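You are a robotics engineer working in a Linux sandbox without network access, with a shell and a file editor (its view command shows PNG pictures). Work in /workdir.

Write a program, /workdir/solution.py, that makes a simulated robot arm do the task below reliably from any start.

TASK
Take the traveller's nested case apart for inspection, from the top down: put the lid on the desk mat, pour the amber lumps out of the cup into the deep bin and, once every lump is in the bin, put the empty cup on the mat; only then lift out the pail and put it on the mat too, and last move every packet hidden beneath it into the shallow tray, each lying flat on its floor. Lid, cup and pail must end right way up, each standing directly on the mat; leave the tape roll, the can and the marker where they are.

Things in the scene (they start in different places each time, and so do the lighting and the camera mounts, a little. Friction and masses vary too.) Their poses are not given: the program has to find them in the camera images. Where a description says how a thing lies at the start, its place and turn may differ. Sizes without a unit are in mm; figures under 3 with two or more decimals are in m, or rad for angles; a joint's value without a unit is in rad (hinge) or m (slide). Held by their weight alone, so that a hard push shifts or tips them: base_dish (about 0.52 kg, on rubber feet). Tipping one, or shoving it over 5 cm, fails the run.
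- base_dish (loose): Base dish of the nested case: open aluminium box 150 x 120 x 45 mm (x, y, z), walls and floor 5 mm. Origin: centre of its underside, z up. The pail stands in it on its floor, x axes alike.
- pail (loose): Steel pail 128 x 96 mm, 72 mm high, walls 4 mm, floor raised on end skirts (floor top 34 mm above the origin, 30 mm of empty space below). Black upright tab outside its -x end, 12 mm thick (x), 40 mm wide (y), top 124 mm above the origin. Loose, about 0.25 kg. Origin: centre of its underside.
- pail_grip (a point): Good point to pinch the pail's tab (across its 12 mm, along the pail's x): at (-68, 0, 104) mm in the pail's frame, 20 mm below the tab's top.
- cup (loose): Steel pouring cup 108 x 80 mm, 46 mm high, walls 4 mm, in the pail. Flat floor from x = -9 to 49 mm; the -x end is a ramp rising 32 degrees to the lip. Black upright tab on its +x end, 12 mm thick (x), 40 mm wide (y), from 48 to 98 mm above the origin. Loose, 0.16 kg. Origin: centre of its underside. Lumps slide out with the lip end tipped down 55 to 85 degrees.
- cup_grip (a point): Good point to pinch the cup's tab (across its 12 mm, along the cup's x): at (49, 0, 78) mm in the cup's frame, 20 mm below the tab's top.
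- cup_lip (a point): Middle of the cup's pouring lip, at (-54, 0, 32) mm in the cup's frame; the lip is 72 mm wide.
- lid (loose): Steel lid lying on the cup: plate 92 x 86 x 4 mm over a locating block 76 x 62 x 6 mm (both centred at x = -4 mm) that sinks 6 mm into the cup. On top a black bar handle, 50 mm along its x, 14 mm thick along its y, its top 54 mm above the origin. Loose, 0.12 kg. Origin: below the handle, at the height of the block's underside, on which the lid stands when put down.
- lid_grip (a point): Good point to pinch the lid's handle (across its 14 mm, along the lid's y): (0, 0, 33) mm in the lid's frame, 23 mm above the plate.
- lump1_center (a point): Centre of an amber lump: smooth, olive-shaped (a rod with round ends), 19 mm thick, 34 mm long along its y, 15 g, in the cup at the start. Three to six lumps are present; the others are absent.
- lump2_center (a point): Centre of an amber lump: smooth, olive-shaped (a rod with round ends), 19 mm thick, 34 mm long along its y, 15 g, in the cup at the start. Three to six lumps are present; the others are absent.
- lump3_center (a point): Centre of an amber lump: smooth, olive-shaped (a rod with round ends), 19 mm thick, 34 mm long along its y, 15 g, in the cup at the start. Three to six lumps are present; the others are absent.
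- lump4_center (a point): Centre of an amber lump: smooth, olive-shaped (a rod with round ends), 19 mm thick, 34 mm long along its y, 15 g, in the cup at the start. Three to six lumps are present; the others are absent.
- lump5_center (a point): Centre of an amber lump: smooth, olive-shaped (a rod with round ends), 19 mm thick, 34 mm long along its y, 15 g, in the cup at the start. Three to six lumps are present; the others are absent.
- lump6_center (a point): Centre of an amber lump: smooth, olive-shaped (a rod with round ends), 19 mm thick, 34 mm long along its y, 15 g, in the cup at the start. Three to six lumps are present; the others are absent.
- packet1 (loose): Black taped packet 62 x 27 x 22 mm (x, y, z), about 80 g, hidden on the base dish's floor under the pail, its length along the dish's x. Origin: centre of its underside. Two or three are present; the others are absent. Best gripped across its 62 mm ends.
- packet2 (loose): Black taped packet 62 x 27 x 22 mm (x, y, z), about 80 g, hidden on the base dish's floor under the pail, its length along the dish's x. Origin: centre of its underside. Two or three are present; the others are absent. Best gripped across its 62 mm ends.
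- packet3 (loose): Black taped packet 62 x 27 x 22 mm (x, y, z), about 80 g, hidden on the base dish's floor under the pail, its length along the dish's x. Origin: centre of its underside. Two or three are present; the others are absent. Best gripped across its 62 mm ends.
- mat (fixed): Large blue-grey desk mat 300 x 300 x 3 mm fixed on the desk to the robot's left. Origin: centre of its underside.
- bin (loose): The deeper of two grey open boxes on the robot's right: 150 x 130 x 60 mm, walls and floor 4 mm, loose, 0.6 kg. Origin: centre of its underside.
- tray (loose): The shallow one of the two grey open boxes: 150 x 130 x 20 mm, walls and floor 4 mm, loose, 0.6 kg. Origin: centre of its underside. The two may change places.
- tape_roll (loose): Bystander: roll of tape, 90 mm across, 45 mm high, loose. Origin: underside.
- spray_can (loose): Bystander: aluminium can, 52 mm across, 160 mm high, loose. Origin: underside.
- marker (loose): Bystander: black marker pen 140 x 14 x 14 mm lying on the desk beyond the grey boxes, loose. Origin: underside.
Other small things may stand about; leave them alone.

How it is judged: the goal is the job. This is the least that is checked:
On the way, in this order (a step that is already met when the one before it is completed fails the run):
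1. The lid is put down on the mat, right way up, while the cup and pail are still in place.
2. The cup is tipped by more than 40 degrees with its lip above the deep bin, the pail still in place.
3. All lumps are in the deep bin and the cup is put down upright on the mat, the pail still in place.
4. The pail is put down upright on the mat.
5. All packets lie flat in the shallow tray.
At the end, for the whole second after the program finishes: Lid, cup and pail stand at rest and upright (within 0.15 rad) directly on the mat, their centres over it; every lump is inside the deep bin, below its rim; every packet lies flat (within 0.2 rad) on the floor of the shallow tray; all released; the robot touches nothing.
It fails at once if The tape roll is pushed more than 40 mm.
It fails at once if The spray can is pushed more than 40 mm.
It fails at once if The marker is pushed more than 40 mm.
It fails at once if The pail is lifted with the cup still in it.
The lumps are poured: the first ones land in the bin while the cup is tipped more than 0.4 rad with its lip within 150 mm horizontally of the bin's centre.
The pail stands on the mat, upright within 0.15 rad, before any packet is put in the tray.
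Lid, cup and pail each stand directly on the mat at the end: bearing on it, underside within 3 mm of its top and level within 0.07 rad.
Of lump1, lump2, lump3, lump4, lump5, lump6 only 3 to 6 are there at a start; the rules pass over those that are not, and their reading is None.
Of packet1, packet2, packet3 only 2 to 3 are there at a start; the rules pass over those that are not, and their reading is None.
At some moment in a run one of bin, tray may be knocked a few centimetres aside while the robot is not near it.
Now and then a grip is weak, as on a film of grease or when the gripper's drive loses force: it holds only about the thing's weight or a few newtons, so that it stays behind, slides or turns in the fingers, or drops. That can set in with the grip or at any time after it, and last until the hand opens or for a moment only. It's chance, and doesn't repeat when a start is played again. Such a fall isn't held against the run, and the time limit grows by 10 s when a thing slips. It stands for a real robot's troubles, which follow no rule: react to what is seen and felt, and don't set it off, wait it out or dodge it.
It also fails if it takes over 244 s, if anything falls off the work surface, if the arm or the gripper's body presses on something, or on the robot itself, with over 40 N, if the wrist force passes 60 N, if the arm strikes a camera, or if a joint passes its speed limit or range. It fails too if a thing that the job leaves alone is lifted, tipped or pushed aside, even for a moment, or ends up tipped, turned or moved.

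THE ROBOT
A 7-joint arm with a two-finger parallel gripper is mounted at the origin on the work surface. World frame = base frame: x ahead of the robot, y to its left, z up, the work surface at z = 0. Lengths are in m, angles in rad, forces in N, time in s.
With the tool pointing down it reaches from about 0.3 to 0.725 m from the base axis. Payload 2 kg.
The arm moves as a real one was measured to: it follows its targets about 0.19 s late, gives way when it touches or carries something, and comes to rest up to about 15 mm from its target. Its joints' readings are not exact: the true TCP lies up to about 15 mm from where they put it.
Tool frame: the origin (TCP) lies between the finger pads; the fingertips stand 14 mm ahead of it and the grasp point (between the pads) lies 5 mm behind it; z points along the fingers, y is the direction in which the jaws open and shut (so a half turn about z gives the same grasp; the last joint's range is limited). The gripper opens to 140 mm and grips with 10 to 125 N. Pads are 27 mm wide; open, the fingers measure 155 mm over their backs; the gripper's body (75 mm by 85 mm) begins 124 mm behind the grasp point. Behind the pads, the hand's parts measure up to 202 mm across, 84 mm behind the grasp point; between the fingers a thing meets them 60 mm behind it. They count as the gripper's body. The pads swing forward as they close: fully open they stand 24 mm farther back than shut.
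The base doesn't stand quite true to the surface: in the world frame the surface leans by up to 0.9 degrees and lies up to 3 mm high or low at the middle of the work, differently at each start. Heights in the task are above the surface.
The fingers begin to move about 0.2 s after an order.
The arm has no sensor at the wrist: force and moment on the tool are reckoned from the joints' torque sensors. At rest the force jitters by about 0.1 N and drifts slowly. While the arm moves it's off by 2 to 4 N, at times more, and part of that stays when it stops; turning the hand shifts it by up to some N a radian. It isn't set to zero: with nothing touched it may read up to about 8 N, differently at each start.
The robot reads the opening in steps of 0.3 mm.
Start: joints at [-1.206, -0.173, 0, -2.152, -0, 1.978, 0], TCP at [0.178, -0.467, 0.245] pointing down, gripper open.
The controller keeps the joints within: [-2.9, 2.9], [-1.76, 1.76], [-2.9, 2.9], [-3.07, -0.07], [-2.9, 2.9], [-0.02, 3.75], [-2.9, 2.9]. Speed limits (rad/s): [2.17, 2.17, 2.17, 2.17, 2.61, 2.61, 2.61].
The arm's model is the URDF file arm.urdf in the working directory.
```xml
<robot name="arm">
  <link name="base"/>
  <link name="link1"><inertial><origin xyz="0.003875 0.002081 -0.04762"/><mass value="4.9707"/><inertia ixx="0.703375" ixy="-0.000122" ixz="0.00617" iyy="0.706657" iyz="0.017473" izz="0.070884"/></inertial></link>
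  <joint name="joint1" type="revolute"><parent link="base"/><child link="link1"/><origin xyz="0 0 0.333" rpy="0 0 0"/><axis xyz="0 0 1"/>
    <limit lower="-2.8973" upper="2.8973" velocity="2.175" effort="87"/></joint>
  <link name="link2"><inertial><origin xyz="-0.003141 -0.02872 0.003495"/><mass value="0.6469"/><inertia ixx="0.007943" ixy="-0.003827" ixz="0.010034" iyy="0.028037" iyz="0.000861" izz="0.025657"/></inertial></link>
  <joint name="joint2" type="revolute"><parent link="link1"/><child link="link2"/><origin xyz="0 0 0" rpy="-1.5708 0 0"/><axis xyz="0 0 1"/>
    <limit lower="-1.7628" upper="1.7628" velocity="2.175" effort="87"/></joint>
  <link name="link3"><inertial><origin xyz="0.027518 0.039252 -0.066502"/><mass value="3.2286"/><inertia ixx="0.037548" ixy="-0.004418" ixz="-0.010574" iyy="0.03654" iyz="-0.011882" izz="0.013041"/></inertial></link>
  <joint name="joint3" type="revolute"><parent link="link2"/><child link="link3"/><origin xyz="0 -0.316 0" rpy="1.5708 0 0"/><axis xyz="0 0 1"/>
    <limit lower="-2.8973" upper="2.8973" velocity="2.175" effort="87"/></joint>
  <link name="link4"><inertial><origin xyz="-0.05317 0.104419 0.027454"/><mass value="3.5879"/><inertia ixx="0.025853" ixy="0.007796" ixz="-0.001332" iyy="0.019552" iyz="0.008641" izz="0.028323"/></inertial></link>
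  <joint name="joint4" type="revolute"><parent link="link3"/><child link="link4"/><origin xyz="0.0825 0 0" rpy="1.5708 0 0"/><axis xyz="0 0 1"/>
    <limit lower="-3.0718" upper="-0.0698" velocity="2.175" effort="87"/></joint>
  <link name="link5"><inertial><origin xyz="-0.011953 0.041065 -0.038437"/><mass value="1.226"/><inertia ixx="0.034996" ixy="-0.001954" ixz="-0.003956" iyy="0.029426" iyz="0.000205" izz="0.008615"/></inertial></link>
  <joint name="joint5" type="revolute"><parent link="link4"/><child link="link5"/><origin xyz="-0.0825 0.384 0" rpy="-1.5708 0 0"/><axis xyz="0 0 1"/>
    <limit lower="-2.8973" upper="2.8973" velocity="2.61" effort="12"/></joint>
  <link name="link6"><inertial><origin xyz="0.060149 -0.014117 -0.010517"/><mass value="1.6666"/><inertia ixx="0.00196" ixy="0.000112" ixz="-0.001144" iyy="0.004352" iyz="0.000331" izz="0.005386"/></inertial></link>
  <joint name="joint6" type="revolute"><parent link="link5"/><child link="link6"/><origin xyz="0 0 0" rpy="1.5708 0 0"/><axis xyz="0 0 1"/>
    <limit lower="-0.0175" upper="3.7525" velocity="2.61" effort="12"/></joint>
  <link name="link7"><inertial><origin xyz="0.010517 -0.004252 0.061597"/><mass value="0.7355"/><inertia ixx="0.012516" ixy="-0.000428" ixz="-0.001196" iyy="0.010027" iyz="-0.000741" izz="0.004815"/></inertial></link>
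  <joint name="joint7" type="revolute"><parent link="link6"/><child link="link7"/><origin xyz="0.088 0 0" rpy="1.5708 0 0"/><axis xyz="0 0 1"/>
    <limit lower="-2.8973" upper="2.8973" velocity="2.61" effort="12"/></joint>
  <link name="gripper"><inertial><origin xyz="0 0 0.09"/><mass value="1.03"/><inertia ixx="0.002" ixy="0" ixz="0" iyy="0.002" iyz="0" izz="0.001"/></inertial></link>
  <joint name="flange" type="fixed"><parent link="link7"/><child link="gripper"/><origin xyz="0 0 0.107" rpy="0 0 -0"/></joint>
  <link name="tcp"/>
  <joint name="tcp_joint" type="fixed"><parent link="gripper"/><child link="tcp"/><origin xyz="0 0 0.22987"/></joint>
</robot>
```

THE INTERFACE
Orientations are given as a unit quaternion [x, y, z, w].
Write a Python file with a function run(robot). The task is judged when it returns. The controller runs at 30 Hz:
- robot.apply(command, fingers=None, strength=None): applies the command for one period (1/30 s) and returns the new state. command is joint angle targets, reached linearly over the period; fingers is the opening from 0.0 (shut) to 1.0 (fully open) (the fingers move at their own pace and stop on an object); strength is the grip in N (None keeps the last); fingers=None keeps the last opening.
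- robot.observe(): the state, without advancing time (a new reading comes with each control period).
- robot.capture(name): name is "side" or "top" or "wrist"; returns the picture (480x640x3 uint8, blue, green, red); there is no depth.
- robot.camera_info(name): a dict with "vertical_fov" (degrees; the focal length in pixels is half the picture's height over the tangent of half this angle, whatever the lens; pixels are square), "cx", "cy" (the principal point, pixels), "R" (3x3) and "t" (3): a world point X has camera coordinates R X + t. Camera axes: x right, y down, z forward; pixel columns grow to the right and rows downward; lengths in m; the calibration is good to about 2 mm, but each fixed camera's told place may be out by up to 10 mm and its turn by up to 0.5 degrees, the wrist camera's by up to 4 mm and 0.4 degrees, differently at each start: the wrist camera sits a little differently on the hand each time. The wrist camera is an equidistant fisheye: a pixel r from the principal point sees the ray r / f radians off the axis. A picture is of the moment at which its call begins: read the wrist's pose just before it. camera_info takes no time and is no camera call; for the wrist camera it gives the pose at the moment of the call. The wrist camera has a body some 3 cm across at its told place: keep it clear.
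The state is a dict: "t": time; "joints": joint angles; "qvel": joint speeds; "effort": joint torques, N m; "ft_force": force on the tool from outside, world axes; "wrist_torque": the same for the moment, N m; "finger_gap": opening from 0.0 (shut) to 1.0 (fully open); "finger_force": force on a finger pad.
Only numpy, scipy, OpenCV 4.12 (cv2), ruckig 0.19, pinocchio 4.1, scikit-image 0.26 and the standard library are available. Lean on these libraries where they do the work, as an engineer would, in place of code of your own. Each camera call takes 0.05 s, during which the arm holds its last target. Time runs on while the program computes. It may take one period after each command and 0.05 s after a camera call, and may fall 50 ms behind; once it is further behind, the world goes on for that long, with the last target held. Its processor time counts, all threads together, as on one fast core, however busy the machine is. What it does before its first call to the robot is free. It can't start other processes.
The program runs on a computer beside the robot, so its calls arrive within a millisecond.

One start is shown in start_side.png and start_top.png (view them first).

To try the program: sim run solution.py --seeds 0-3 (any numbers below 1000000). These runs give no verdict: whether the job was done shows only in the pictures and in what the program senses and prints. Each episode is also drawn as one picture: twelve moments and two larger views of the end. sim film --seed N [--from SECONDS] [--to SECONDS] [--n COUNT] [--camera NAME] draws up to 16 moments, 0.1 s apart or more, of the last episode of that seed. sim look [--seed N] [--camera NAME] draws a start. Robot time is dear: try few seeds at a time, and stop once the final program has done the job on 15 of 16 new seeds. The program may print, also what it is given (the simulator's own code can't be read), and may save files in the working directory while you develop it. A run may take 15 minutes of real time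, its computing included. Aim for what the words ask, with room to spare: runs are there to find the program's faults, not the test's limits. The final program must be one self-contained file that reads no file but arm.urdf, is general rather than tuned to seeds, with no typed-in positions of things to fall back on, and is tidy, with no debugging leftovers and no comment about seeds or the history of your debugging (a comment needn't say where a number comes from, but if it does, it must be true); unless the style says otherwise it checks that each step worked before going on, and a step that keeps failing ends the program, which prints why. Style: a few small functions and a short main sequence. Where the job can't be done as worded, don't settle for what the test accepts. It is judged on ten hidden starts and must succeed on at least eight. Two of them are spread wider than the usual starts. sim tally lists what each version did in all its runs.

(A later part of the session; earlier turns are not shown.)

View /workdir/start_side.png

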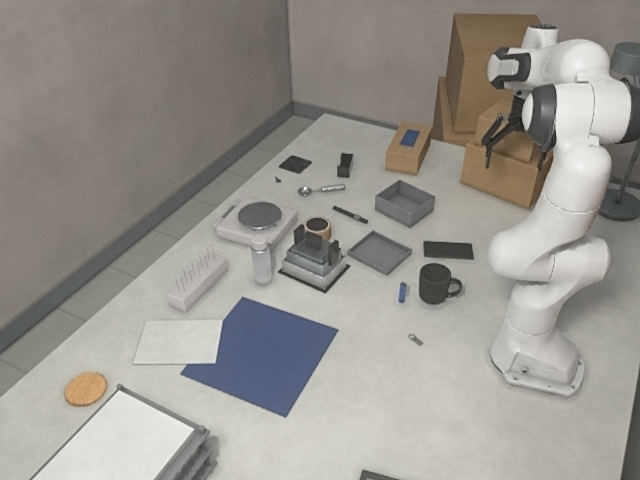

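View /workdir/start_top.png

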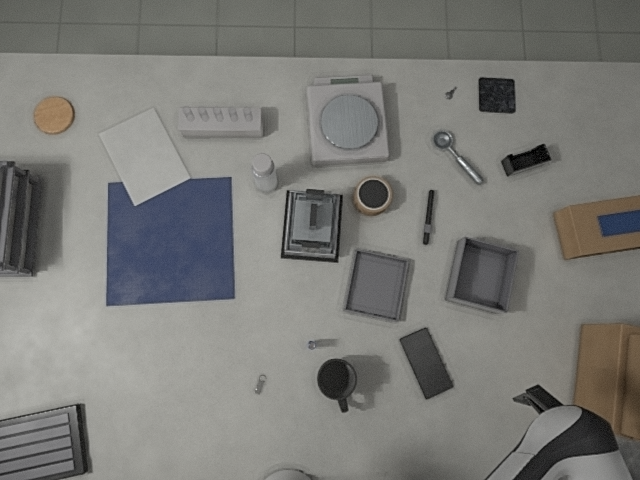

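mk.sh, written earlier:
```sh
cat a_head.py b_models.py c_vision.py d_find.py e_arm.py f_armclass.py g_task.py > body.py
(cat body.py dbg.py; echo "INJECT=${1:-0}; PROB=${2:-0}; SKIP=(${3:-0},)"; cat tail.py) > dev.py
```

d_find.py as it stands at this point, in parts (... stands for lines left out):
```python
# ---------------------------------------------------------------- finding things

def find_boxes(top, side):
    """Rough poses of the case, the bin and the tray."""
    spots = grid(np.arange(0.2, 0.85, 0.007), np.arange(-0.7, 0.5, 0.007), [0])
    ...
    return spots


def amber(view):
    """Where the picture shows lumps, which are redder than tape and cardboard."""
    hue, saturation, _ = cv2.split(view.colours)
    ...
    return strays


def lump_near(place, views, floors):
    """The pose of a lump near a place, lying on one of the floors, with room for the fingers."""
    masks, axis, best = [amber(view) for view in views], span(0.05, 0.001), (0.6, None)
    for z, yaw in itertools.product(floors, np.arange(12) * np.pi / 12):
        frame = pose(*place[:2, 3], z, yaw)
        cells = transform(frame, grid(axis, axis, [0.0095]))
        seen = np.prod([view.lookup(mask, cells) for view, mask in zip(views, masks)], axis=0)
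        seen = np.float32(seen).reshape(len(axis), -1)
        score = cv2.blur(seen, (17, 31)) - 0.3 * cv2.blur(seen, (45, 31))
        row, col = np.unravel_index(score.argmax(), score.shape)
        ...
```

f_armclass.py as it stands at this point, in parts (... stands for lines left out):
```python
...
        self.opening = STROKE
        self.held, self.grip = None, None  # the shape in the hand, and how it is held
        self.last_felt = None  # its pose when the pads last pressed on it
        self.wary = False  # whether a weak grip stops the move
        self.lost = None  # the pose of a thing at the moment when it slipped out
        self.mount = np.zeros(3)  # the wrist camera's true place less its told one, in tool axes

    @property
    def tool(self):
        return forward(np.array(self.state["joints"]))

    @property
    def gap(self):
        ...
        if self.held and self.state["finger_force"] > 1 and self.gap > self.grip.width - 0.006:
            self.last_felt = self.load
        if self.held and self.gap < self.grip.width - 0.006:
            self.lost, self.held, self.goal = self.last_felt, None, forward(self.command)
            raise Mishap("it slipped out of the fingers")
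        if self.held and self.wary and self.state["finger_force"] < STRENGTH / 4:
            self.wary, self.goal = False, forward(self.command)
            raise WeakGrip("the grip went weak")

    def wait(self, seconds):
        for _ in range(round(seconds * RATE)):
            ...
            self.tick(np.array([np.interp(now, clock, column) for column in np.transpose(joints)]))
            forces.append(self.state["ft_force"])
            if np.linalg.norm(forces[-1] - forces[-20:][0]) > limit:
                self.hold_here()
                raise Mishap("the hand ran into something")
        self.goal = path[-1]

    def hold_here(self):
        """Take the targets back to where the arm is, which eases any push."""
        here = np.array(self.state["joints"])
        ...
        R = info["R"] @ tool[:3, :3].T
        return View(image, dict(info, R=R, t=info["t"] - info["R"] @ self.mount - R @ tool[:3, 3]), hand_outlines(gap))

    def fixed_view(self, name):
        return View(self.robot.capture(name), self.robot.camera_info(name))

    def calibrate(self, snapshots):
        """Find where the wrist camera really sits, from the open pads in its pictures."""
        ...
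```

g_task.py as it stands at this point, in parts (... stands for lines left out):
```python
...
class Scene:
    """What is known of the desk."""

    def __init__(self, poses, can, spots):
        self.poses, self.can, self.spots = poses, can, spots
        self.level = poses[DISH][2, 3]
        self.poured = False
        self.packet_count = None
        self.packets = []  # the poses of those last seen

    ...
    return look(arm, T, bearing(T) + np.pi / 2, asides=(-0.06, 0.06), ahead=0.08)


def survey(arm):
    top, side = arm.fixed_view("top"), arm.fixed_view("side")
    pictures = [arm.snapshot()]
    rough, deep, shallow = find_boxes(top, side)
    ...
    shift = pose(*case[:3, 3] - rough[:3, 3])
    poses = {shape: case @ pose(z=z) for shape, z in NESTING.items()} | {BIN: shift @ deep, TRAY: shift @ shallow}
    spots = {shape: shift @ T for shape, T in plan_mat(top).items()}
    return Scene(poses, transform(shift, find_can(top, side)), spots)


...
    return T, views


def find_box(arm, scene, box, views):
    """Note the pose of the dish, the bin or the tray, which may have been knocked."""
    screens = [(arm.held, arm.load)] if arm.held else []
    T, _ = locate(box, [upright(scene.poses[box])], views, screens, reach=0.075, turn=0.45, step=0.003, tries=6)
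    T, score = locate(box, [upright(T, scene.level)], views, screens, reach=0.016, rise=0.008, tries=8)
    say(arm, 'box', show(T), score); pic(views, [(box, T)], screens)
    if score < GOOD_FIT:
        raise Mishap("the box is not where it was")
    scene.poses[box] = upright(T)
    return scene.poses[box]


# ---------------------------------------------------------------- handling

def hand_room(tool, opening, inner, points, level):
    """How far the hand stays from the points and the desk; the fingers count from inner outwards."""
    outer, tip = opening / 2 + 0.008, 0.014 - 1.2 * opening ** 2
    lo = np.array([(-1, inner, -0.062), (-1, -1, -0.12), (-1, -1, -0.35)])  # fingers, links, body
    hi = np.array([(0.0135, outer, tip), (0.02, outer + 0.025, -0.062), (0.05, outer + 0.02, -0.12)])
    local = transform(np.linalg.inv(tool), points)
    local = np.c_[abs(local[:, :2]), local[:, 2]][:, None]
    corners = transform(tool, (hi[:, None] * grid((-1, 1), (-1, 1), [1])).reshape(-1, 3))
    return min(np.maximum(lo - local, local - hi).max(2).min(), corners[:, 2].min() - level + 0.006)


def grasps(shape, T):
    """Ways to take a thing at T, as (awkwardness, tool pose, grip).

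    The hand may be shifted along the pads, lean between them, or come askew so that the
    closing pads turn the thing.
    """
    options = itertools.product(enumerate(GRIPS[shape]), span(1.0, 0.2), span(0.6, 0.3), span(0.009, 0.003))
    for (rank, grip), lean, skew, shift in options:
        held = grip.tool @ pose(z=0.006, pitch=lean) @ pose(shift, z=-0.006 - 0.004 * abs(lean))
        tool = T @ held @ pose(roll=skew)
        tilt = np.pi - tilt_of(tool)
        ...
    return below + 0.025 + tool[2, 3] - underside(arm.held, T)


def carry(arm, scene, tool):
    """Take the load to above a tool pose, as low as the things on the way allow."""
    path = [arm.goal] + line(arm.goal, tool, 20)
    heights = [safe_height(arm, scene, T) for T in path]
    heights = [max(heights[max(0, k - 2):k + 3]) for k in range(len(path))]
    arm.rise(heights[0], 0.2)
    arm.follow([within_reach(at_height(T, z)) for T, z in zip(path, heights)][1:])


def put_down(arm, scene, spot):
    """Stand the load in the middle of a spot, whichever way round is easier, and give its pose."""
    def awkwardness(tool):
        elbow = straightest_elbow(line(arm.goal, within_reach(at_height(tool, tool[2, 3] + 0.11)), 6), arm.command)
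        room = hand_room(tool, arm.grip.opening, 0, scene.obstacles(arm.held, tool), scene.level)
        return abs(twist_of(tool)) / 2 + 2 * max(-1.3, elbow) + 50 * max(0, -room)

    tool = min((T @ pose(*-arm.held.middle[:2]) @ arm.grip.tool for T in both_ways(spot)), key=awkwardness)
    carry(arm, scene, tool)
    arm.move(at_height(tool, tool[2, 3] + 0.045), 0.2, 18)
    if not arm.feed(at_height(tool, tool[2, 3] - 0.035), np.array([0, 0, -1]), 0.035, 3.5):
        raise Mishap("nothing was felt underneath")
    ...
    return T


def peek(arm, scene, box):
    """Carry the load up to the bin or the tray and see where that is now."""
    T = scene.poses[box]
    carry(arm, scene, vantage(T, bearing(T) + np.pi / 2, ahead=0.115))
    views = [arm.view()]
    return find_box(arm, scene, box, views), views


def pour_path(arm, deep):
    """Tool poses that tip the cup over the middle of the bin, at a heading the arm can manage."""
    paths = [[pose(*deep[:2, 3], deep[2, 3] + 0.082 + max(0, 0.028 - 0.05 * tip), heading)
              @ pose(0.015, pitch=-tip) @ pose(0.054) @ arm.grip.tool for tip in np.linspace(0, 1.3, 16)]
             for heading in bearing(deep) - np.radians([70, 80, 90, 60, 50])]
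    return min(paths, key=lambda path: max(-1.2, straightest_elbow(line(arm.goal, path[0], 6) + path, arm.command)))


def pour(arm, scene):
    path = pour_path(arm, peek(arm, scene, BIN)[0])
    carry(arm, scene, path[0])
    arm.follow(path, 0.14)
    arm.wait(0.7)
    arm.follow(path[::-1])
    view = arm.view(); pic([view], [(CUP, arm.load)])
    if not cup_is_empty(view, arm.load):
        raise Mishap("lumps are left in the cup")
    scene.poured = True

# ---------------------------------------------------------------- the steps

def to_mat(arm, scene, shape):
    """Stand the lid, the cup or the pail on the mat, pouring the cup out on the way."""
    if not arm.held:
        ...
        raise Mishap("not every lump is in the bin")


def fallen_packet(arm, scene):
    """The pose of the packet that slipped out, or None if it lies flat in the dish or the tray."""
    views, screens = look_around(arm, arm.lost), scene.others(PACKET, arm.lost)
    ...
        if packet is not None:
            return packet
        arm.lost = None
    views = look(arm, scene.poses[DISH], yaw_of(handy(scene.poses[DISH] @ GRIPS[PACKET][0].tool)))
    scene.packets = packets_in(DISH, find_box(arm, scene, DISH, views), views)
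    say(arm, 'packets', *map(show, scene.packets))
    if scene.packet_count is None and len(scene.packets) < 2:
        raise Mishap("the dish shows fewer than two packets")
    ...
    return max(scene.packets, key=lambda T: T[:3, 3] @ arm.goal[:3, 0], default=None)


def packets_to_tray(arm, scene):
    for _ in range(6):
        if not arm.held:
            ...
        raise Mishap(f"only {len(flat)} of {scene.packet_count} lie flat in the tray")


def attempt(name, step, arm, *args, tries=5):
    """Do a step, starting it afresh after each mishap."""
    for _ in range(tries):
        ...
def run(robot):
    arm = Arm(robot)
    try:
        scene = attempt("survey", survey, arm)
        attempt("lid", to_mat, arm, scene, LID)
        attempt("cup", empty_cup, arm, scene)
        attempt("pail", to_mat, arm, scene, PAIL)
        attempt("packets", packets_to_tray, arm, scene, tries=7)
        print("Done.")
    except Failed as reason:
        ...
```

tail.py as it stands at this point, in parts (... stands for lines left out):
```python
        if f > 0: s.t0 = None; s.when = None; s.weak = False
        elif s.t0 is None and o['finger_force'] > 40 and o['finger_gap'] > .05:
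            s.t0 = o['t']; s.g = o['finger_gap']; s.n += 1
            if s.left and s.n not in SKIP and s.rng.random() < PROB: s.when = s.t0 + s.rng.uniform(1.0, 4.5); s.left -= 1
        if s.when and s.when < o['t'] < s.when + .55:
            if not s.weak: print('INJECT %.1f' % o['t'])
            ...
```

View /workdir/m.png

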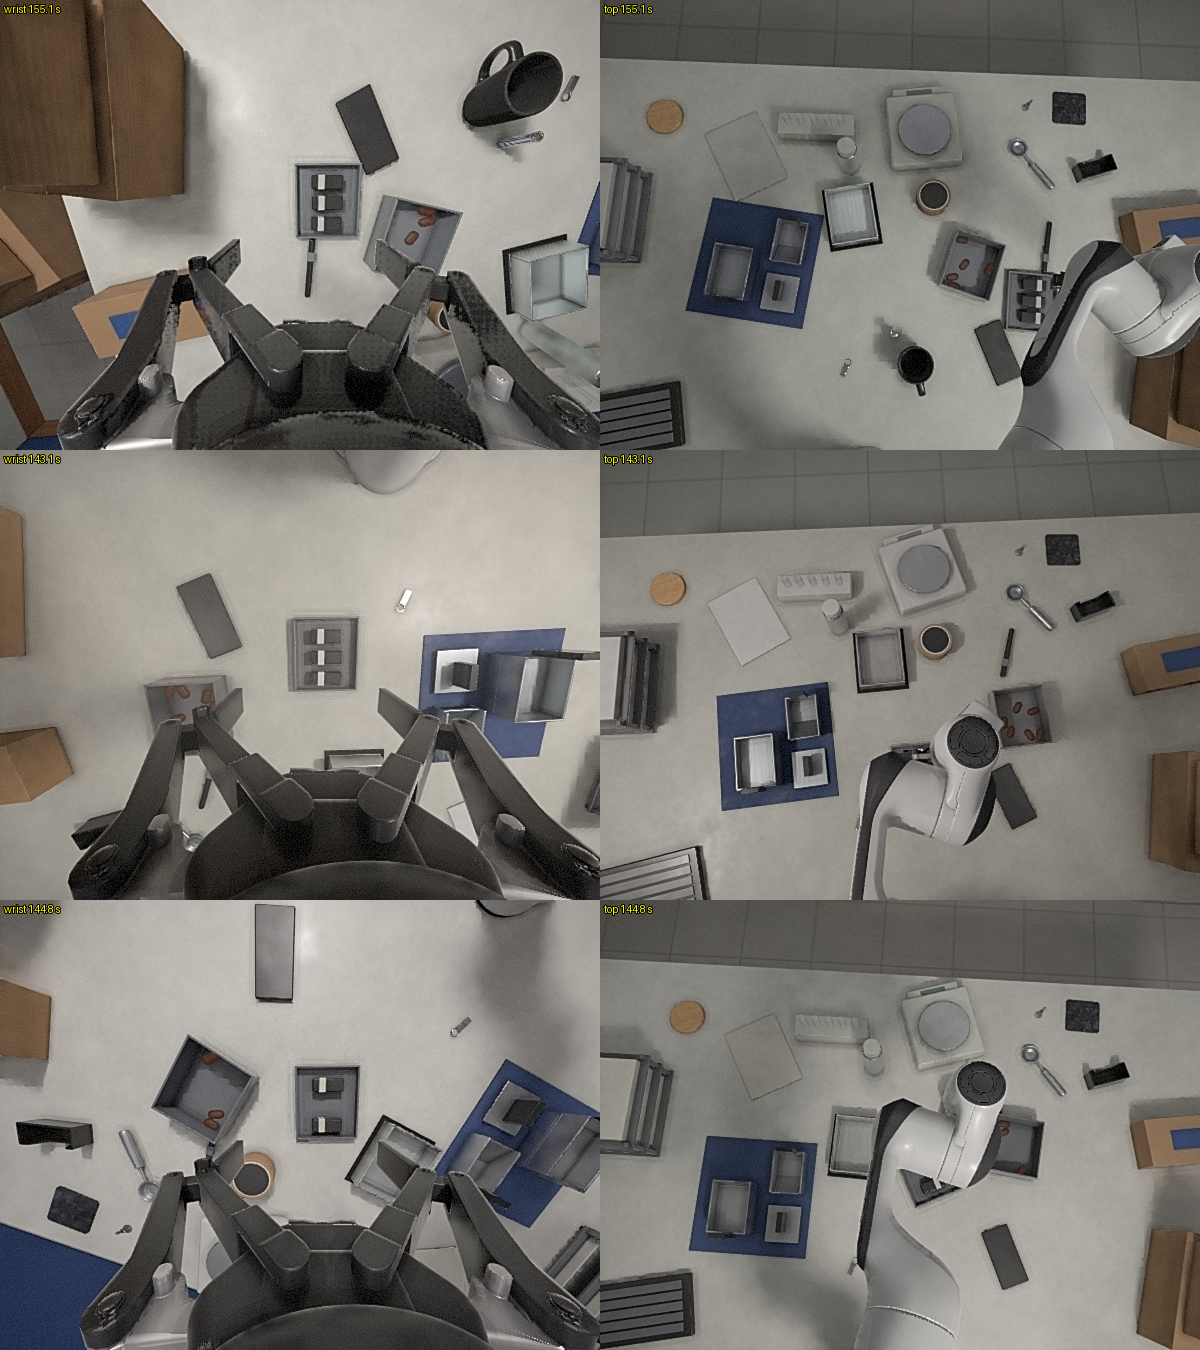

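```bash
cd /workdir; python - <<'E'
s=open('d_find.py').read()
s=s.replace('''def amber(view):''','''def bare_desk(top):
    """The roomiest place on the bare desk that is easy to reach, or None if a cup would not fit there."""
    _, saturation, value = cv2.split(top.colours)
    bare = (top.distance.min(0) > 0) & (saturation < 0.12) & (value > 0.75)
    spots = grid(np.arange(0.25, 0.7, 0.005), span(0.45, 0.005), [0])
    spots = spots[abs(np.linalg.norm(spots, axis=1) - 0.52) < 0.15]
    room = top.lookup(cv2.distanceTransform(np.uint8(bare), cv2.DIST_L2, 5), spots) * top.eye[2] / top.f
    return pose(*spots[room.argmax()]) if room.max() > 0.075 else None


def amber(view):''')
s=s.replace("def lump_near(place, views, floors):","def lump_near(place, views, floors, containers):").replace('''lying on one of the floors, with room for the fingers."""''','''on one of the floors and in none of the containers."""''')
s=s.replace('''        seen = np.float32(seen).reshape''','''        for shape, T in containers:
            seen[(abs(transform(np.linalg.inv(T), cells))[:, :2] < shape.size[:2] / 2).all(1)] = 0
        seen = np.float32(seen).reshape''')
open('d_find.py','w').write(s)

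s=open('f_armclass.py').read()
s=s.replace('''            self.lost, self.held, self.goal = self.last_felt, None, forward(self.command)
            raise Mishap("it slipped out of the fingers")
''','''            self.lost, self.held = self.last_felt, None
            self.abort(Mishap("it slipped out of the fingers"))
''').replace('''            self.wary, self.goal = False, forward(self.command)
            raise WeakGrip("the grip went weak")
''','''            self.wary = False
            self.abort(WeakGrip("the grip went weak"))

    def abort(self, trouble):
        """Give up the move under way, keeping the last targets."""
        self.goal = nudged(forward(self.command), -self.trim)
        raise trouble
''').replace('''                self.hold_here()
                raise Mishap("the hand ran into something")
''','''                for q in np.linspace(self.command, self.state["joints"], 5)[1:]:
                    self.tick(q)
                self.abort(Mishap("the hand ran into something"))
''')
a=s.index("    def hold_here");b=s.index("    def move(")
s=s[:a]+s[b:]
s=s.replace('''    def fixed_view(self, name):
        return View(self.robot.capture(name), self.robot.camera_info(name))
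''','''    def fixed_view(self, name, shift=np.zeros(3)):
        info = self.robot.camera_info(name)
        return View(self.robot.capture(name), dict(info, t=info["t"] - np.array(info["R"]) @ shift))
''')
open('f_armclass.py','w').write(s)

s=open('g_task.py').read()
s=s.replace('''    def __init__(self, poses, can, spots):
        self.poses, self.can, self.spots = poses, can, spots
        self.level = poses[DISH][2, 3]
        self.poured = False
''','''    def __init__(self, poses, can, spots, parking, top_shift):
        self.poses, self.can, self.level = poses, can, poses[DISH][2, 3]
        self.spots = spots  # the places on the mat
        self.parking = parking  # where the cup may wait while it is not ready for the mat
        self.top_shift = top_shift  # where the wrist camera puts things, less where the top one does
        self.poured = False
        self.not_lumps = []  # places that looked like spilt lumps from afar only
''')
s=s.replace('''def survey(arm):
''','''def survey(arm, home):
    """Find everything; at home the arm is out of the fixed cameras' way."""
    if apart(arm.goal, home) > 0.01:
        arm.move(home)
        arm.rest()
''').replace("    return Scene(poses, transform(shift, find_can(top, side)), spots)","""    parking = bare_desk(top)
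    parking = spots[CUP] if parking is None else shift @ parking
    note('parking', show(parking), parking is spots[CUP])
    return Scene(poses, transform(shift, find_can(top, side)), spots, parking, shift[:3, 3])""")
a=s.index("def find_box");b=s.index("# ---------------------------------------------------------------- handling")
s=s[:a]+'''def find_box(arm, scene, box, views):
    """Note the pose of the dish, the bin or the tray, which may have been knocked; tell if it was seen."""
    screens = [(arm.held, arm.load)] if arm.held else []
    T, _ = locate(box, [scene.poses[box]], views, screens, reach=0.09, turn=0.45, step=0.003, tries=6)
    T, score = locate(box, [upright(T, scene.level)], views, screens, reach=0.016, rise=0.008, tries=8)
    say(arm, 'box', show(T), score); pic(views, [(box, T)], screens)
    if score > GOOD_FIT:
        scene.poses[box] = upright(T)
    return score > GOOD_FIT


def inspect(arm, scene, box, yaw, **where):
    """The packets in the dish or the tray."""
    views = look(arm, scene.poses[box], yaw, **where)
    if not find_box(arm, scene, box, views):
        raise Mishap("the box is not where it was")
    return packets_in(box, scene.poses[box], views)


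def spilt_lumps(arm, scene):
    """Places of lumps that are neither in the bin nor in the cup, which is in the hand."""
    views = [arm.view(), arm.fixed_view("top", scene.top_shift)]

    def strays():
        containers = [(BIN, scene.poses[BIN]), (CUP, arm.load)]
        places = [T for view in views for T in stray_lumps(view, scene.level, containers)]
        return [T for T in places if all(apart(T, other) > 0.02 for other in scene.not_lumps)]

    if strays():
        find_box(arm, scene, BIN, views[1:])
    return strays()


'''+s[b:]
s=s.replace('''    heights = [safe_height(arm, scene, T) for T in path]
    heights = [max(heights[max(0, k - 2):k + 3]) for k in range(len(path))]
''','''    needs = [safe_height(arm, scene, T) for T in path]
    heights = [max(z - 0.5 * max(0, apart(T, X) - 0.025) for X, z in zip(path, needs)) for T in path]
''')
s=s.replace('''def put_down(arm, scene, spot):
    """Stand the load in the middle of a spot, whichever way round is easier, and give its pose."""
''','''def tool_for(arm, scene, spot):
    """The tool pose that stands the load in the middle of a spot, whichever way round is easier."""
''').replace('''    tool = min((T @ pose(*-arm.held.middle[:2]) @ arm.grip.tool for T in both_ways(spot)), key=awkwardness)
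    carry(arm, scene, tool)
''','''    return min((T @ pose(*-arm.held.middle[:2]) @ arm.grip.tool for T in both_ways(spot)), key=awkwardness)


def put_down(arm, scene, spot):
    """Stand the load on a spot by touch, let go, and give its pose."""
    tool = tool_for(arm, scene, spot)
    carry(arm, scene, tool)
''')
a=s.index("def peek");b=s.index("def pour_path")
s=s[:a]+'''def peek(arm, scene, box):
    """Carry the load up to the bin or the tray and see where that is now; gives the views."""
    for height in (0, 0, 0.24, 0):
        T = scene.poses[box]
        carry(arm, scene, vantage(T, bearing(T) + np.pi / 2, ahead=0.115))
        arm.rise(height)
        views = [arm.view()]
        if find_box(arm, scene, box, views) and apart(scene.poses[box], T) < 0.03:
            return views
    raise Mishap("the box is not where it was")


'''+s[b:]
s=s.replace("    path = pour_path(arm, peek(arm, scene, BIN)[0])\n","    peek(arm, scene, BIN)\n    path = pour_path(arm, scene.poses[BIN])\n")
s=s.replace("    view = arm.view(); pic([view], [(CUP, arm.load)])\n    if not cup_is_empty(view, arm.load):","    if not cup_is_empty(arm.view(), arm.load):")
a=s.index("def to_mat");b=s.index("def fallen_packet")
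s=s[:a]+'''def take(arm, scene, shape):
    if not arm.held:
        pick(arm, scene, shape, find(arm, scene, shape)[0])


def stand(arm, scene, shape, spot):
    """Put the load down and see that it stands level on the spot; gives the views."""
    scene.poses[shape] = put_down(arm, scene, spot)
    T, views = find(arm, scene, shape)
    if tilt_of(T) > 0.07 or apart(T, spot) > 0.025:
        raise Mishap("it does not stand where it should")
    return views


def to_mat(arm, scene, shape):
    take(arm, scene, shape)
    stand(arm, scene, shape, scene.spots[shape])


def retrieve_lump(arm, scene, place):
    """Put a spilt lump back in the parked cup; tell whether there was one at the place."""
    floors, place = scene.level + np.array([0, 0.004, NESTING[CUP]]), arm.lost if arm.lost is not None else place
    arm.lost = None
    lump = lump_near(place, look(arm, place, bearing(place)), floors, [(s, scene.poses[s]) for s in (BIN, CUP)])
    say(arm, 'lump', show(place), lump is not None and show(lump))
    if lump is None:
        return False
    scene.poured = False
    pick(arm, scene, LUMP, lump)
    tool = handy(scene.poses[CUP] @ down(0.005, 0, 0.05, 0))
    carry(arm, scene, tool)
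    arm.move(tool, 0.2, 18)
    arm.fingers(arm.grip.opening)
    return True


def empty_cup(arm, scene):
    """Pour the cup out and stand it on the mat; spilt lumps go back in it to be poured again."""
    take(arm, scene, CUP)
    if not scene.poured and arm.grip.width == GRIPS[CUP][0].width and arm.grip.tool[2, 2] < -0.99:
        pour(arm, scene)
    carry(arm, scene, tool_for(arm, scene, scene.spots[CUP] if scene.poured else scene.parking))
    places = spilt_lumps(arm, scene)
    if places or not scene.poured:
        stand(arm, scene, CUP, scene.parking)
        for place in places:
            if not attempt("lump", retrieve_lump, arm, scene, place):
                scene.not_lumps.append(place)
        raise Mishap("it was parked, since not every lump was known to be in the bin")
    views = stand(arm, scene, CUP, scene.spots[CUP])
    scene.poured = all(cup_is_empty(view, scene.poses[CUP]) for view in views)
    if not scene.poured:
        raise Mishap("lumps are left in the cup")


'''+s[b:]
s=s.replace('''    views = look(arm, scene.poses[DISH], yaw_of(handy(scene.poses[DISH] @ GRIPS[PACKET][0].tool)))
    scene.packets = packets_in(DISH, find_box(arm, scene, DISH, views), views)
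''','''    scene.packets = inspect(arm, scene, DISH, yaw_of(handy(scene.poses[DISH] @ GRIPS[PACKET][0].tool)))
''')
a=s.index("def packets_to_tray");b=s.index("def attempt")
s=s[:a]+'''def move_packets(arm, scene):
    """Move packets to the tray until none is left outside it."""
    for _ in range(6):
        if not arm.held:
            packet = next_packet(arm, scene)
            if packet is None:
                return
            pick(arm, scene, PACKET, packet)
        views = peek(arm, scene, TRAY)
        put_down(arm, scene, free_slot(scene.poses[TRAY], packets_in(TRAY, scene.poses[TRAY], views)))
    raise Failed("packets keep turning up outside the tray")


def count_in_tray(arm, scene):
    packets = inspect(arm, scene, TRAY, wrap(yaw_of(scene.poses[TRAY]), np.pi), asides=(-0.01, 0.07))
    say(arm, 'final', *[show(np.linalg.solve(scene.poses[TRAY], T)) for T in packets])
    return sum(lies_flat_in(TRAY, scene.poses[TRAY], T) for T in packets)


def fill_tray(arm, scene):
    for _ in range(2):
        attempt("packets", move_packets, arm, scene)
        count = attempt("counting", count_in_tray, arm, scene)
        if count >= scene.packet_count:
            return
        arm.lost = scene.poses[TRAY]
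    raise Failed(f"only {count} of {scene.packet_count} packets lie flat in the tray")


'''+s[b:]
s=s.replace('attempt("packets", packets_to_tray, arm, scene, tries=7)','fill_tray(arm, scene)').replace('attempt("survey", survey, arm)','attempt("survey", survey, arm, arm.goal)').replace("tries=5):","tries=6):")
open('g_task.py','w').write(s)
E
python - <<'E'
s=open('/workdir/g_task.py').read()
s=s.replace('''    """Put a spilt lump back in the parked cup; tell whether there was one at the place."""
    floors, place = scene.level + np.array([0, 0.004, NESTING[CUP]]), arm.lost if arm.lost is not None else place
    arm.lost = None
    lump = lump_near(place, look(arm, place, bearing(place)), floors, [(s, scene.poses[s]) for s in (BIN, CUP)])
    say(arm, 'lump', show(place), lump is not None and show(lump))
    if lump is None:
        return False
    scene.poured = False
    pick(arm, scene, LUMP, lump)
''','''    """Put a spilt lump back in the parked cup; tell whether there was one at the place."""
    if not arm.held:
        place, arm.lost = place if arm.lost is None else arm.lost, None
        floors = scene.level + np.array([0, 0.004, NESTING[CUP]])  # desk, tray or dish, pail
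        lump = lump_near(place, look(arm, place, bearing(place)), floors, [(s, scene.poses[s]) for s in (BIN, CUP)])
        say(arm, 'lump', show(place), lump is not None and show(lump))
        if lump is None:
            return False
        scene.poured = False
        pick(arm, scene, LUMP, lump)
''').replace('''            if not attempt("lump", retrieve_lump, arm, scene, place):
                scene.not_lumps.append(place)
''','''            taken = 0
            while taken < 6 and attempt("lump", retrieve_lump, arm, scene, place):
                taken += 1
            scene.not_lumps += [place] * (taken == 0)
''').replace('''    carry(arm, scene, tool)
    arm.move(at_height(tool, tool[2, 3] + 0.045)''','''    if apart(arm.goal, tool) > 0.002 or abs(twist_of(arm.goal) - twist_of(tool)) > 0.02:
        carry(arm, scene, tool)
    arm.move(at_height(tool, tool[2, 3] + 0.045)''')
open('/workdir/g_task.py','w').write(s)
E
cat > hook.py <<'E'
_pp = pour_path; MODE = time.time_ns()
def pour_path(arm, deep):
    global _first
    P = _pp(arm, deep)
    if '_first' not in globals():
        _first = 1; print('SPILL TEST')
        d = -0.062 * np.array([np.cos(bearing(deep) + .35), np.sin(bearing(deep) + .35), 0])
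        P = [nudged(T, np.r_[d, 0, 0, 0]) for T in P]
    return P
E
cat > t16.py <<'E'
exec(open('ld.py').read())
for p in sorted(glob.glob('d/start*')):
    T=bare_desk(View(*pickle.load(open(p,'rb'))['top']));print(T is not None and T[:2,3],end=' ')
E
python t16.py; sh mk.sh 0; cp dev.py devA.py; cat hook.py >> devA.py
sh mk.sh 1 1 1; sed -i 's/s.rng.uniform(1.0, 4.5)/s.rng.uniform(6.5, 9.5)/' dev.py; cp dev.py devB.py
(sim run devA.py --seeds 12,13 > oA.txt; sim run devB.py --seeds 14,15 > oB.txt); cat oA.txt oB.txt | grep -v -e ' band ' -e 'cost 0.0 ' -e closer | cut -c1-150
```

```text
[0.42  0.125] [0.385 0.085] [0.345 0.15 ] [0.39 0.09] [0.25  0.345] [ 0.37 -0.45] [0.42 0.09] [0.375 0.14 ] [0.39 0.03] [0.25  0.275] [0.275 0.28 ] [ 0.37 -0.45] [0.25 0.35] [ 0.665 -0.015] [0.25 0.28] [ 0.455 -0.005] [0.635 0.19 ] [0.37 0.04] seed 12: ran (120.53 s, 6.0 s of it while the program computed)
  peaks (forces smoothed over 0.04 s; joint_speed as a share of its limit): {'wrist_N': 27.93, 'joint_speed': 0.55}
  printed:
    7.1 case (495.3 113.4 -0.0 yaw -0.150 tilt 0.001) (509.7 100.8 -3.0 yaw -0.165 tilt 0.009) 0.5078623489847086 [ 0.0007 -0.0009  0.0024]
        parking (679.4 -27.5 -3.0 yaw 0.000 tilt 0.000) False
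    10.3 find (507.3 100.2 77.4 yaw -0.165 tilt 0.009) 0.6797926228369582 6
    13.6 grip [ 0.0001  0.     -0.0009 -0.0002  0.0013 -0.0008] 0.012539999999999999 58.96007716655731
    18.6 touch [ 0.0013  0.0004 -0.0028  0.0023 -0.003  -0.0007]
    22.5 find (401.7 248.1 -0.2 yaw -0.136 tilt 0.005) 0.6993696460492256 6
    26.3 find (509.5 104.0 41.6 yaw -0.220 tilt 0.003) 0.5464964607012861 6
    29.4 grip [ 0.0001 -0.0001 -0.0008 -0.0004  0.001   0.0006] 0.010559999999999998 58.927618861198425
    32.5 box (611.5 -237.7 0.4 yaw -0.033 tilt 0.001) 0.6382485195188909
    33.8 box (608.5 -237.8 7.2 yaw -0.040 tilt 0.001) 0.7012631378206265
    SPILL TEST
    43.7 box (608.0 -225.1 14.1 yaw -0.002 tilt 0.001) 0.6782391919331117
    49.0 touch [ 0.0015  0.0003  0.0085  0.0007 -0.0058 -0.0014]
    55.6 find (681.2 -28.4 5.5 yaw -3.139 tilt 0.007) 0.534361285787987 6
    59.1 lump (390.0 -111.5 7.0 yaw 0.000 tilt 0.000) (385.5 -119.3 -3.0 yaw 1.047 tilt 0.000)
    63.8 grip [ 0.0002  0.0004  0.003   0.0013 -0.0006 -0.0003] 0.01485 59.76961389183998
    72.1 lump (390.0 -111.5 7.0 yaw 0.000 tilt 0.000) (414.3 -53.6 -3.0 yaw 0.524 tilt 0.000)
    76.0 grip [ 0.0001  0.0004  0.0028  0.0013 -0.0002 -0.0003] 0.01419 59.94890589741807
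    84.1 lump (390.0 -111.5 7.0 yaw 0.000 tilt 0.000) False
    86.6 lump (527.5 -168.0 7.0 yaw 0.000 tilt 0.000) (522.6 -175.8 -3.0 yaw 2.356 tilt 0.000)
        grasp cost 1.8 width 0.034 tilt 0.0 lean 0.0
    90 s, lump: the fingers came down on something
    93.8 lump (527.5 -168.0 7.0 yaw 0.000 tilt 0.000) (521.9 -175.1 -3.0 yaw 2.356 tilt 0.000)
        grasp cost 1.8 width 0.034 tilt 0.0 lean 0.0
    97 s, lump: the fingers came down on something
    100.9 lump (527.5 -168.0 7.0 yaw 0.000 tilt 0.000) (522.6 -175.8 -3.0 yaw 2.356 tilt 0.000)
        grasp cost 1.8 width 0.034 tilt 0.0 lean 0.0
    104 s, lump: the fingers came down on something
    108.1 lump (527.5 -168.0 7.0 yaw 0.000 tilt 0.000) (521.2 -175.8 -3.0 yaw 2.356 tilt 0.000)
        grasp cost 2.04 width 0.034 tilt 0.0 lean 0.0
    111 s, lump: the fingers came down on something
    112 s, lump: the hand ran into something
    115.8 lump (527.5 -168.0 7.0 yaw 0.000 tilt 0.000) (521.9 -175.1 -3.0 yaw 2.356 tilt 0.000)
        grasp cost 1.8 width 0.034 tilt 0.0 lean 0.0
    119 s, lump: the fingers came down on something
    Stopped: the lump step failed 6 times
    LOG d/r2205353 end 119.025 wall 365
seed 13: ran (109.2 s, 42.88 s of it while the program computed)
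  peaks (forces smoothed over 0.04 s; joint_speed as a share of its limit): {'wrist_N': 8.48, 'joint_speed': 0.51}
  printed:
    6.5 case (562.7 32.2 0.0 yaw -0.136 tilt 0.001) (565.8 17.4 -0.4 yaw -0.153 tilt 0.009) 0.5396238322743615 [-0.0003  0.0019  0.0018]
        parking (253.1 335.2 -0.4 yaw 0.000 tilt 0.000) False
    9.8 find (565.2 16.3 79.3 yaw -0.154 tilt 0.001) 0.7652200011464775 6
    13.1 grip [ 0.0001  0.     -0.0008 -0.0001  0.0011 -0.0008] 0.012539999999999999 58.99964511394501
    18.1 touch [ 0.0018  0.0003  0.0007  0.003  -0.0042 -0.0012]
    21.9 find (464.2 236.0 4.3 yaw -0.037 tilt 0.002) 0.7723169606491465 6
    25.9 find (565.7 12.1 46.2 yaw -0.153 tilt 0.005) 0.49896548479415337 6
    29.0 grip [ 0.     -0.     -0.0008  0.0001  0.0008  0.0008] 0.01023 59.00130808353424
    REAL WEAK at 29.2, 0.3 s after the grip
    30 s, cup: the grip went weak
    32.8 find (566.1 11.9 59.2 yaw -0.153 tilt 0.002) 0.45782718569324143 6
    36.0 grip [-0.0002 -0.0003 -0.0007 -0.0002  0.0006  0.0009] 0.00924 60.93235731124878
    39.7 box (480.9 -471.6 6.0 yaw 0.078 tilt 0.002) 0.7761220344598743
    SPILL TEST
    52.5 touch [ 0.0003  0.0001  0.0207  0.0012 -0.0023  0.0014]
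    56.1 find (588.2 233.1 11.3 yaw -0.030 tilt 0.006) 0.5842355413195546 6
    59.3 find (579.9 72.3 82.0 yaw 2.964 tilt 1.640) 0.23478990246140166 30
    59 s, pail: it is nowhere to be seen
    66.8 find (563.3 -0.6 76.3 yaw -0.160 tilt 1.569) 0.26552550240786854 30
    67 s, pail: it is nowhere to be seen
    74.4 find (560.6 -3.2 78.8 yaw -0.193 tilt 1.570) 0.26957305039625745 30
    74 s, pail: it is nowhere to be seen
    83.2 find (562.1 1.2 71.8 yaw -0.172 tilt 1.569) 0.3119188016632508 30
    83 s, pail: it is nowhere to be seen
    92.7 find (562.2 1.3 71.6 yaw -0.171 tilt 1.569) 0.3021072435939312 30
    93 s, pail: it is nowhere to be seen
    101.2 find (563.4 -1.0 77.2 yaw -0.160 tilt 1.571) 0.2756471364966589 30
    101 s, pail: it is nowhere to be seen
    Stopped: the pail step failed 6 times
    LOG d/r2211348 end 107.7167 wall 437
seed 12 drawn, picture: /workdir/pics/film_34_12.png
seed 13 drawn, picture: /workdir/pics/film_34_13.png
2 run
seed 14: ran (107.12 s, 7.26 s of it while the program computed)
  peaks (forces smoothed over 0.04 s; joint_speed as a share of its limit): {'wrist_N': 12.17, 'joint_speed': 0.52}
  printed:
    7.2 case (611.1 12.8 -0.0 yaw 0.084 tilt 0.001) (627.9 -8.6 0.2 yaw 0.059 tilt 0.025) 0.5672946448139086 [-0.002   0.0003  0.0006]
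        parking (266.8 258.6 0.2 yaw 0.000 tilt 0.000) False
    10.9 find (624.3 -8.0 76.0 yaw 0.063 tilt 0.009) 0.6425656758145195 6
    14.2 grip [ 0.0002 -0.0002 -0.0002 -0.0003  0.0004 -0.001 ] 0.012539999999999999 58.743937724985955
    19.2 touch [ 0.0014 -0.     -0.0045  0.0021 -0.0035 -0.0017]
    23.1 find (541.2 173.9 -0.6 yaw 0.017 tilt 0.005) 0.6644019420021315 6
    27.1 find (625.9 -1.8 48.3 yaw 0.061 tilt 0.003) 0.44225890904296905 6
    30.1 grip [-0.0002 -0.0001 -0.0007  0.0002  0.0006  0.001 ] 0.01023 59.135454297065735
    33.3 box (479.8 -281.7 3.5 yaw 0.166 tilt 0.001) 0.8181154994477688
    INJECT 37.2
    45.6 touch [-0.0004  0.0004  0.0076  0.0008 -0.0009  0.0006]
    49.1 find (659.9 175.8 7.3 yaw 0.031 tilt 0.003) 0.5844249549293046 6
    52.3 find (627.3 -8.1 9.4 yaw 0.060 tilt 0.006) 0.6662346720144177 6
    55.6 grip [ 0.0002 -0.001  -0.0009 -0.0034  0.0012  0.0027] 0.01023 61.74251317977905
    61.0 touch [ 0.0041  0.0015  0.0008  0.0058 -0.0146 -0.0006]
    64.9 find (568.1 296.3 4.8 yaw 0.022 tilt 0.002) 0.6075800734051809 6
    68.4 box (629.2 -8.7 6.1 yaw 0.060 tilt 0.004) 0.7580183546415111
    68.4 packets (630.1 22.0 11.1 yaw 0.069 tilt 0.000) (631.6 -8.7 11.1 yaw 0.038 tilt 0.000)
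        grasp cost 0.09 width 0.062 tilt 0.0 lean 0.0
    72.6 grip [-0.0004 -0.0003 -0.0012 -0.0023  0.0006  0.0032] 0.05907 62.417677287594415
    75.3 box (415.7 -81.5 0.6 yaw 0.161 tilt 0.002) 0.7914080366390903
    76.4 box (415.9 -80.5 1.7 yaw 0.160 tilt 0.002) 0.7806243352793358
    80.2 touch [ 0.0012 -0.0011  0.0022 -0.0021 -0.0036 -0.0005]
    85.3 box (629.2 -8.6 4.9 yaw 0.060 tilt 0.003) 0.7514351443932937
    85.3 packets (631.6 -8.6 9.9 yaw 0.061 tilt 0.000)
    89.4 grip [-0.0004 -0.0004 -0.0012 -0.0022  0.0007  0.0024] 0.05907 61.91783869251366
    92.3 box (415.9 -80.5 1.8 yaw 0.160 tilt 0.002) 0.7763260927151989
    REAL WEAK at 94.4, 5.1 s after the grip
    96.2 touch [ 0.0008 -0.0008  0.005  -0.0028 -0.0027 -0.    ]
    101.2 box (629.2 -8.6 5.0 yaw 0.059 tilt 0.003) 0.7579669909434276
    101.2 packets
    105.0 box (419.6 -83.0 -9.6 yaw 0.161 tilt 0.001) 0.667799505777657
    105.0 final (-40.0 -2.8 4.0 yaw -1.599 tilt 0.000) (46.3 -3.3 4.0 yaw -1.591 tilt 0.000)
    Done.
    LOG d/r2248104 end 105.575 wall 345
seed 15: ran (129.99 s, 8.03 s of it while the program computed)
  peaks (forces smoothed over 0.04 s; joint_speed as a share of its limit): {'wrist_N': 9.99, 'joint_speed': 0.5}
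  printed:
    7.2 case (656.4 30.3 -0.0 yaw -0.349 tilt 0.001) (671.6 11.7 1.0 yaw -0.358 tilt 0.019) 0.5951540359434657 [-0.0001 -0.0043  0.0022]
        parking (470.2 -23.6 1.0 yaw 0.000 tilt 0.000) False
    10.8 find (667.7 12.8 75.1 yaw -0.363 tilt 0.001) 0.720182089502274 6
    14.2 grip [ 0.0001 -0.0002 -0.0008 -0.0004  0.0007 -0.0006] 0.012539999999999999 59.313678618757564
    19.5 touch [ 0.002   0.0006 -0.0047  0.0022 -0.0057  0.0009]
    23.1 find (440.3 150.2 -0.7 yaw 0.235 tilt 0.005) 0.7192724094987887 6
    26.6 find (669.1 8.0 41.4 yaw -0.317 tilt 0.003) 0.4793960966256979 6
    29.7 grip [-0.0004  0.     -0.0008 -0.0001  0.0007  0.0009] 0.010559999999999998 58.80829632282257
    REAL WEAK at 31.6, 2.0 s after the grip
    32.8 box (505.8 -215.0 -2.3 yaw -0.136 tilt 0.001) 0.7403621854019814
    45.3 touch [ 0.0002  0.0004  0.0047  0.0016 -0.0011  0.0003]
    48.7 find (566.7 163.6 7.7 yaw 0.140 tilt 0.004) 0.6848581825669193 6
    51.9 find (670.2 11.2 8.7 yaw -0.297 tilt 0.006) 0.6737347990150762 6
    55.6 grip [ 0.0002 -0.0003 -0.0008 -0.0014  0.0008  0.0018] 0.01023 61.59739136695862
    61.0 touch [ 0.0036  0.0021  0.0032  0.0064 -0.0118 -0.001 ]
    64.7 find (451.0 271.8 7.5 yaw 0.144 tilt 0.003) 0.6426641494055962 6
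    68.3 box (672.9 13.6 3.1 yaw -0.358 tilt 0.004) 0.748660662042813
    68.3 packets (682.0 43.0 8.1 yaw -0.351 tilt 0.000) (673.2 10.7 8.1 yaw -0.378 tilt 0.000) (661.1 -14.4 8.0 yaw -0.424 tilt 0.000)
        grasp cost 0.02 width 0.062 tilt 0.0 lean 0.0
    72.6 grip [-0.0008 -0.0001 -0.0012 -0.001   0.0006 -0.0007] 0.05907 62.218191971360284
    76.2 box (487.9 -472.2 -1.6 yaw -0.070 tilt 0.003) 0.8555705452798515
    77.7 box (487.5 -471.6 -2.6 yaw -0.069 tilt 0.001) 0.8113659902089307
    81.4 touch [ 0.0003 -0.0005 -0.0017 -0.0021 -0.0004 -0.0002]
    87.6 box (672.9 13.7 3.1 yaw -0.358 tilt 0.003) 0.7518870736670307
    87.6 packets (673.8 12.1 8.1 yaw -0.320 tilt 0.000) (661.0 -14.4 8.1 yaw -0.415 tilt 0.000)
        grasp cost 0.18 width 0.062 tilt 0.0 lean 0.0
    92.0 grip [-0.0007 -0.0003 -0.0012 -0.0006  0.0007  0.002 ] 0.05907 61.987692208058434
    95.8 box (487.4 -471.6 -2.5 yaw -0.070 tilt 0.001) 0.8156773019078616
    REAL WEAK at 96.3, 4.4 s after the grip
    99.5 touch [-0.     -0.0007  0.0047 -0.0036  0.0007 -0.0001]
    105.6 box (672.8 13.8 5.0 yaw -0.359 tilt 0.003) 0.7389732815149263
    105.6 packets (660.6 -15.5 10.0 yaw -0.353 tilt 0.000)
    110.0 grip [-0.0007 -0.     -0.0012 -0.0006  0.0007  0.0013] 0.05874 62.38412340225295
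    113.6 box (487.4 -471.6 -2.6 yaw -0.069 tilt 0.001) 0.8078008153148599
    117.4 touch [ 0.0002 -0.0006  0.0013 -0.0025 -0.0001  0.0002]
    123.6 box (672.8 13.8 5.0 yaw -0.359 tilt 0.002) 0.7378323589722942
    123.6 packets
    128.1 box (487.4 -476.2 -3.0 yaw -0.072 tilt 0.001) 0.6329254901669107
    128.1 final (-39.4 -0.4 4.0 yaw -1.583 tilt 0.000) (3.8 -1.2 4.0 yaw -1.576 tilt 0.000) (46.8 -2.0 4.0 yaw -1.607 tilt 0.000)
    Done.
    LOG d/r2256885 end 128.4917 wall 433
seed 14 drawn, picture: /workdir/pics/film_36_14.png
seed 15 drawn, picture: /workdir/pics/film_36_15.png
2 run
```

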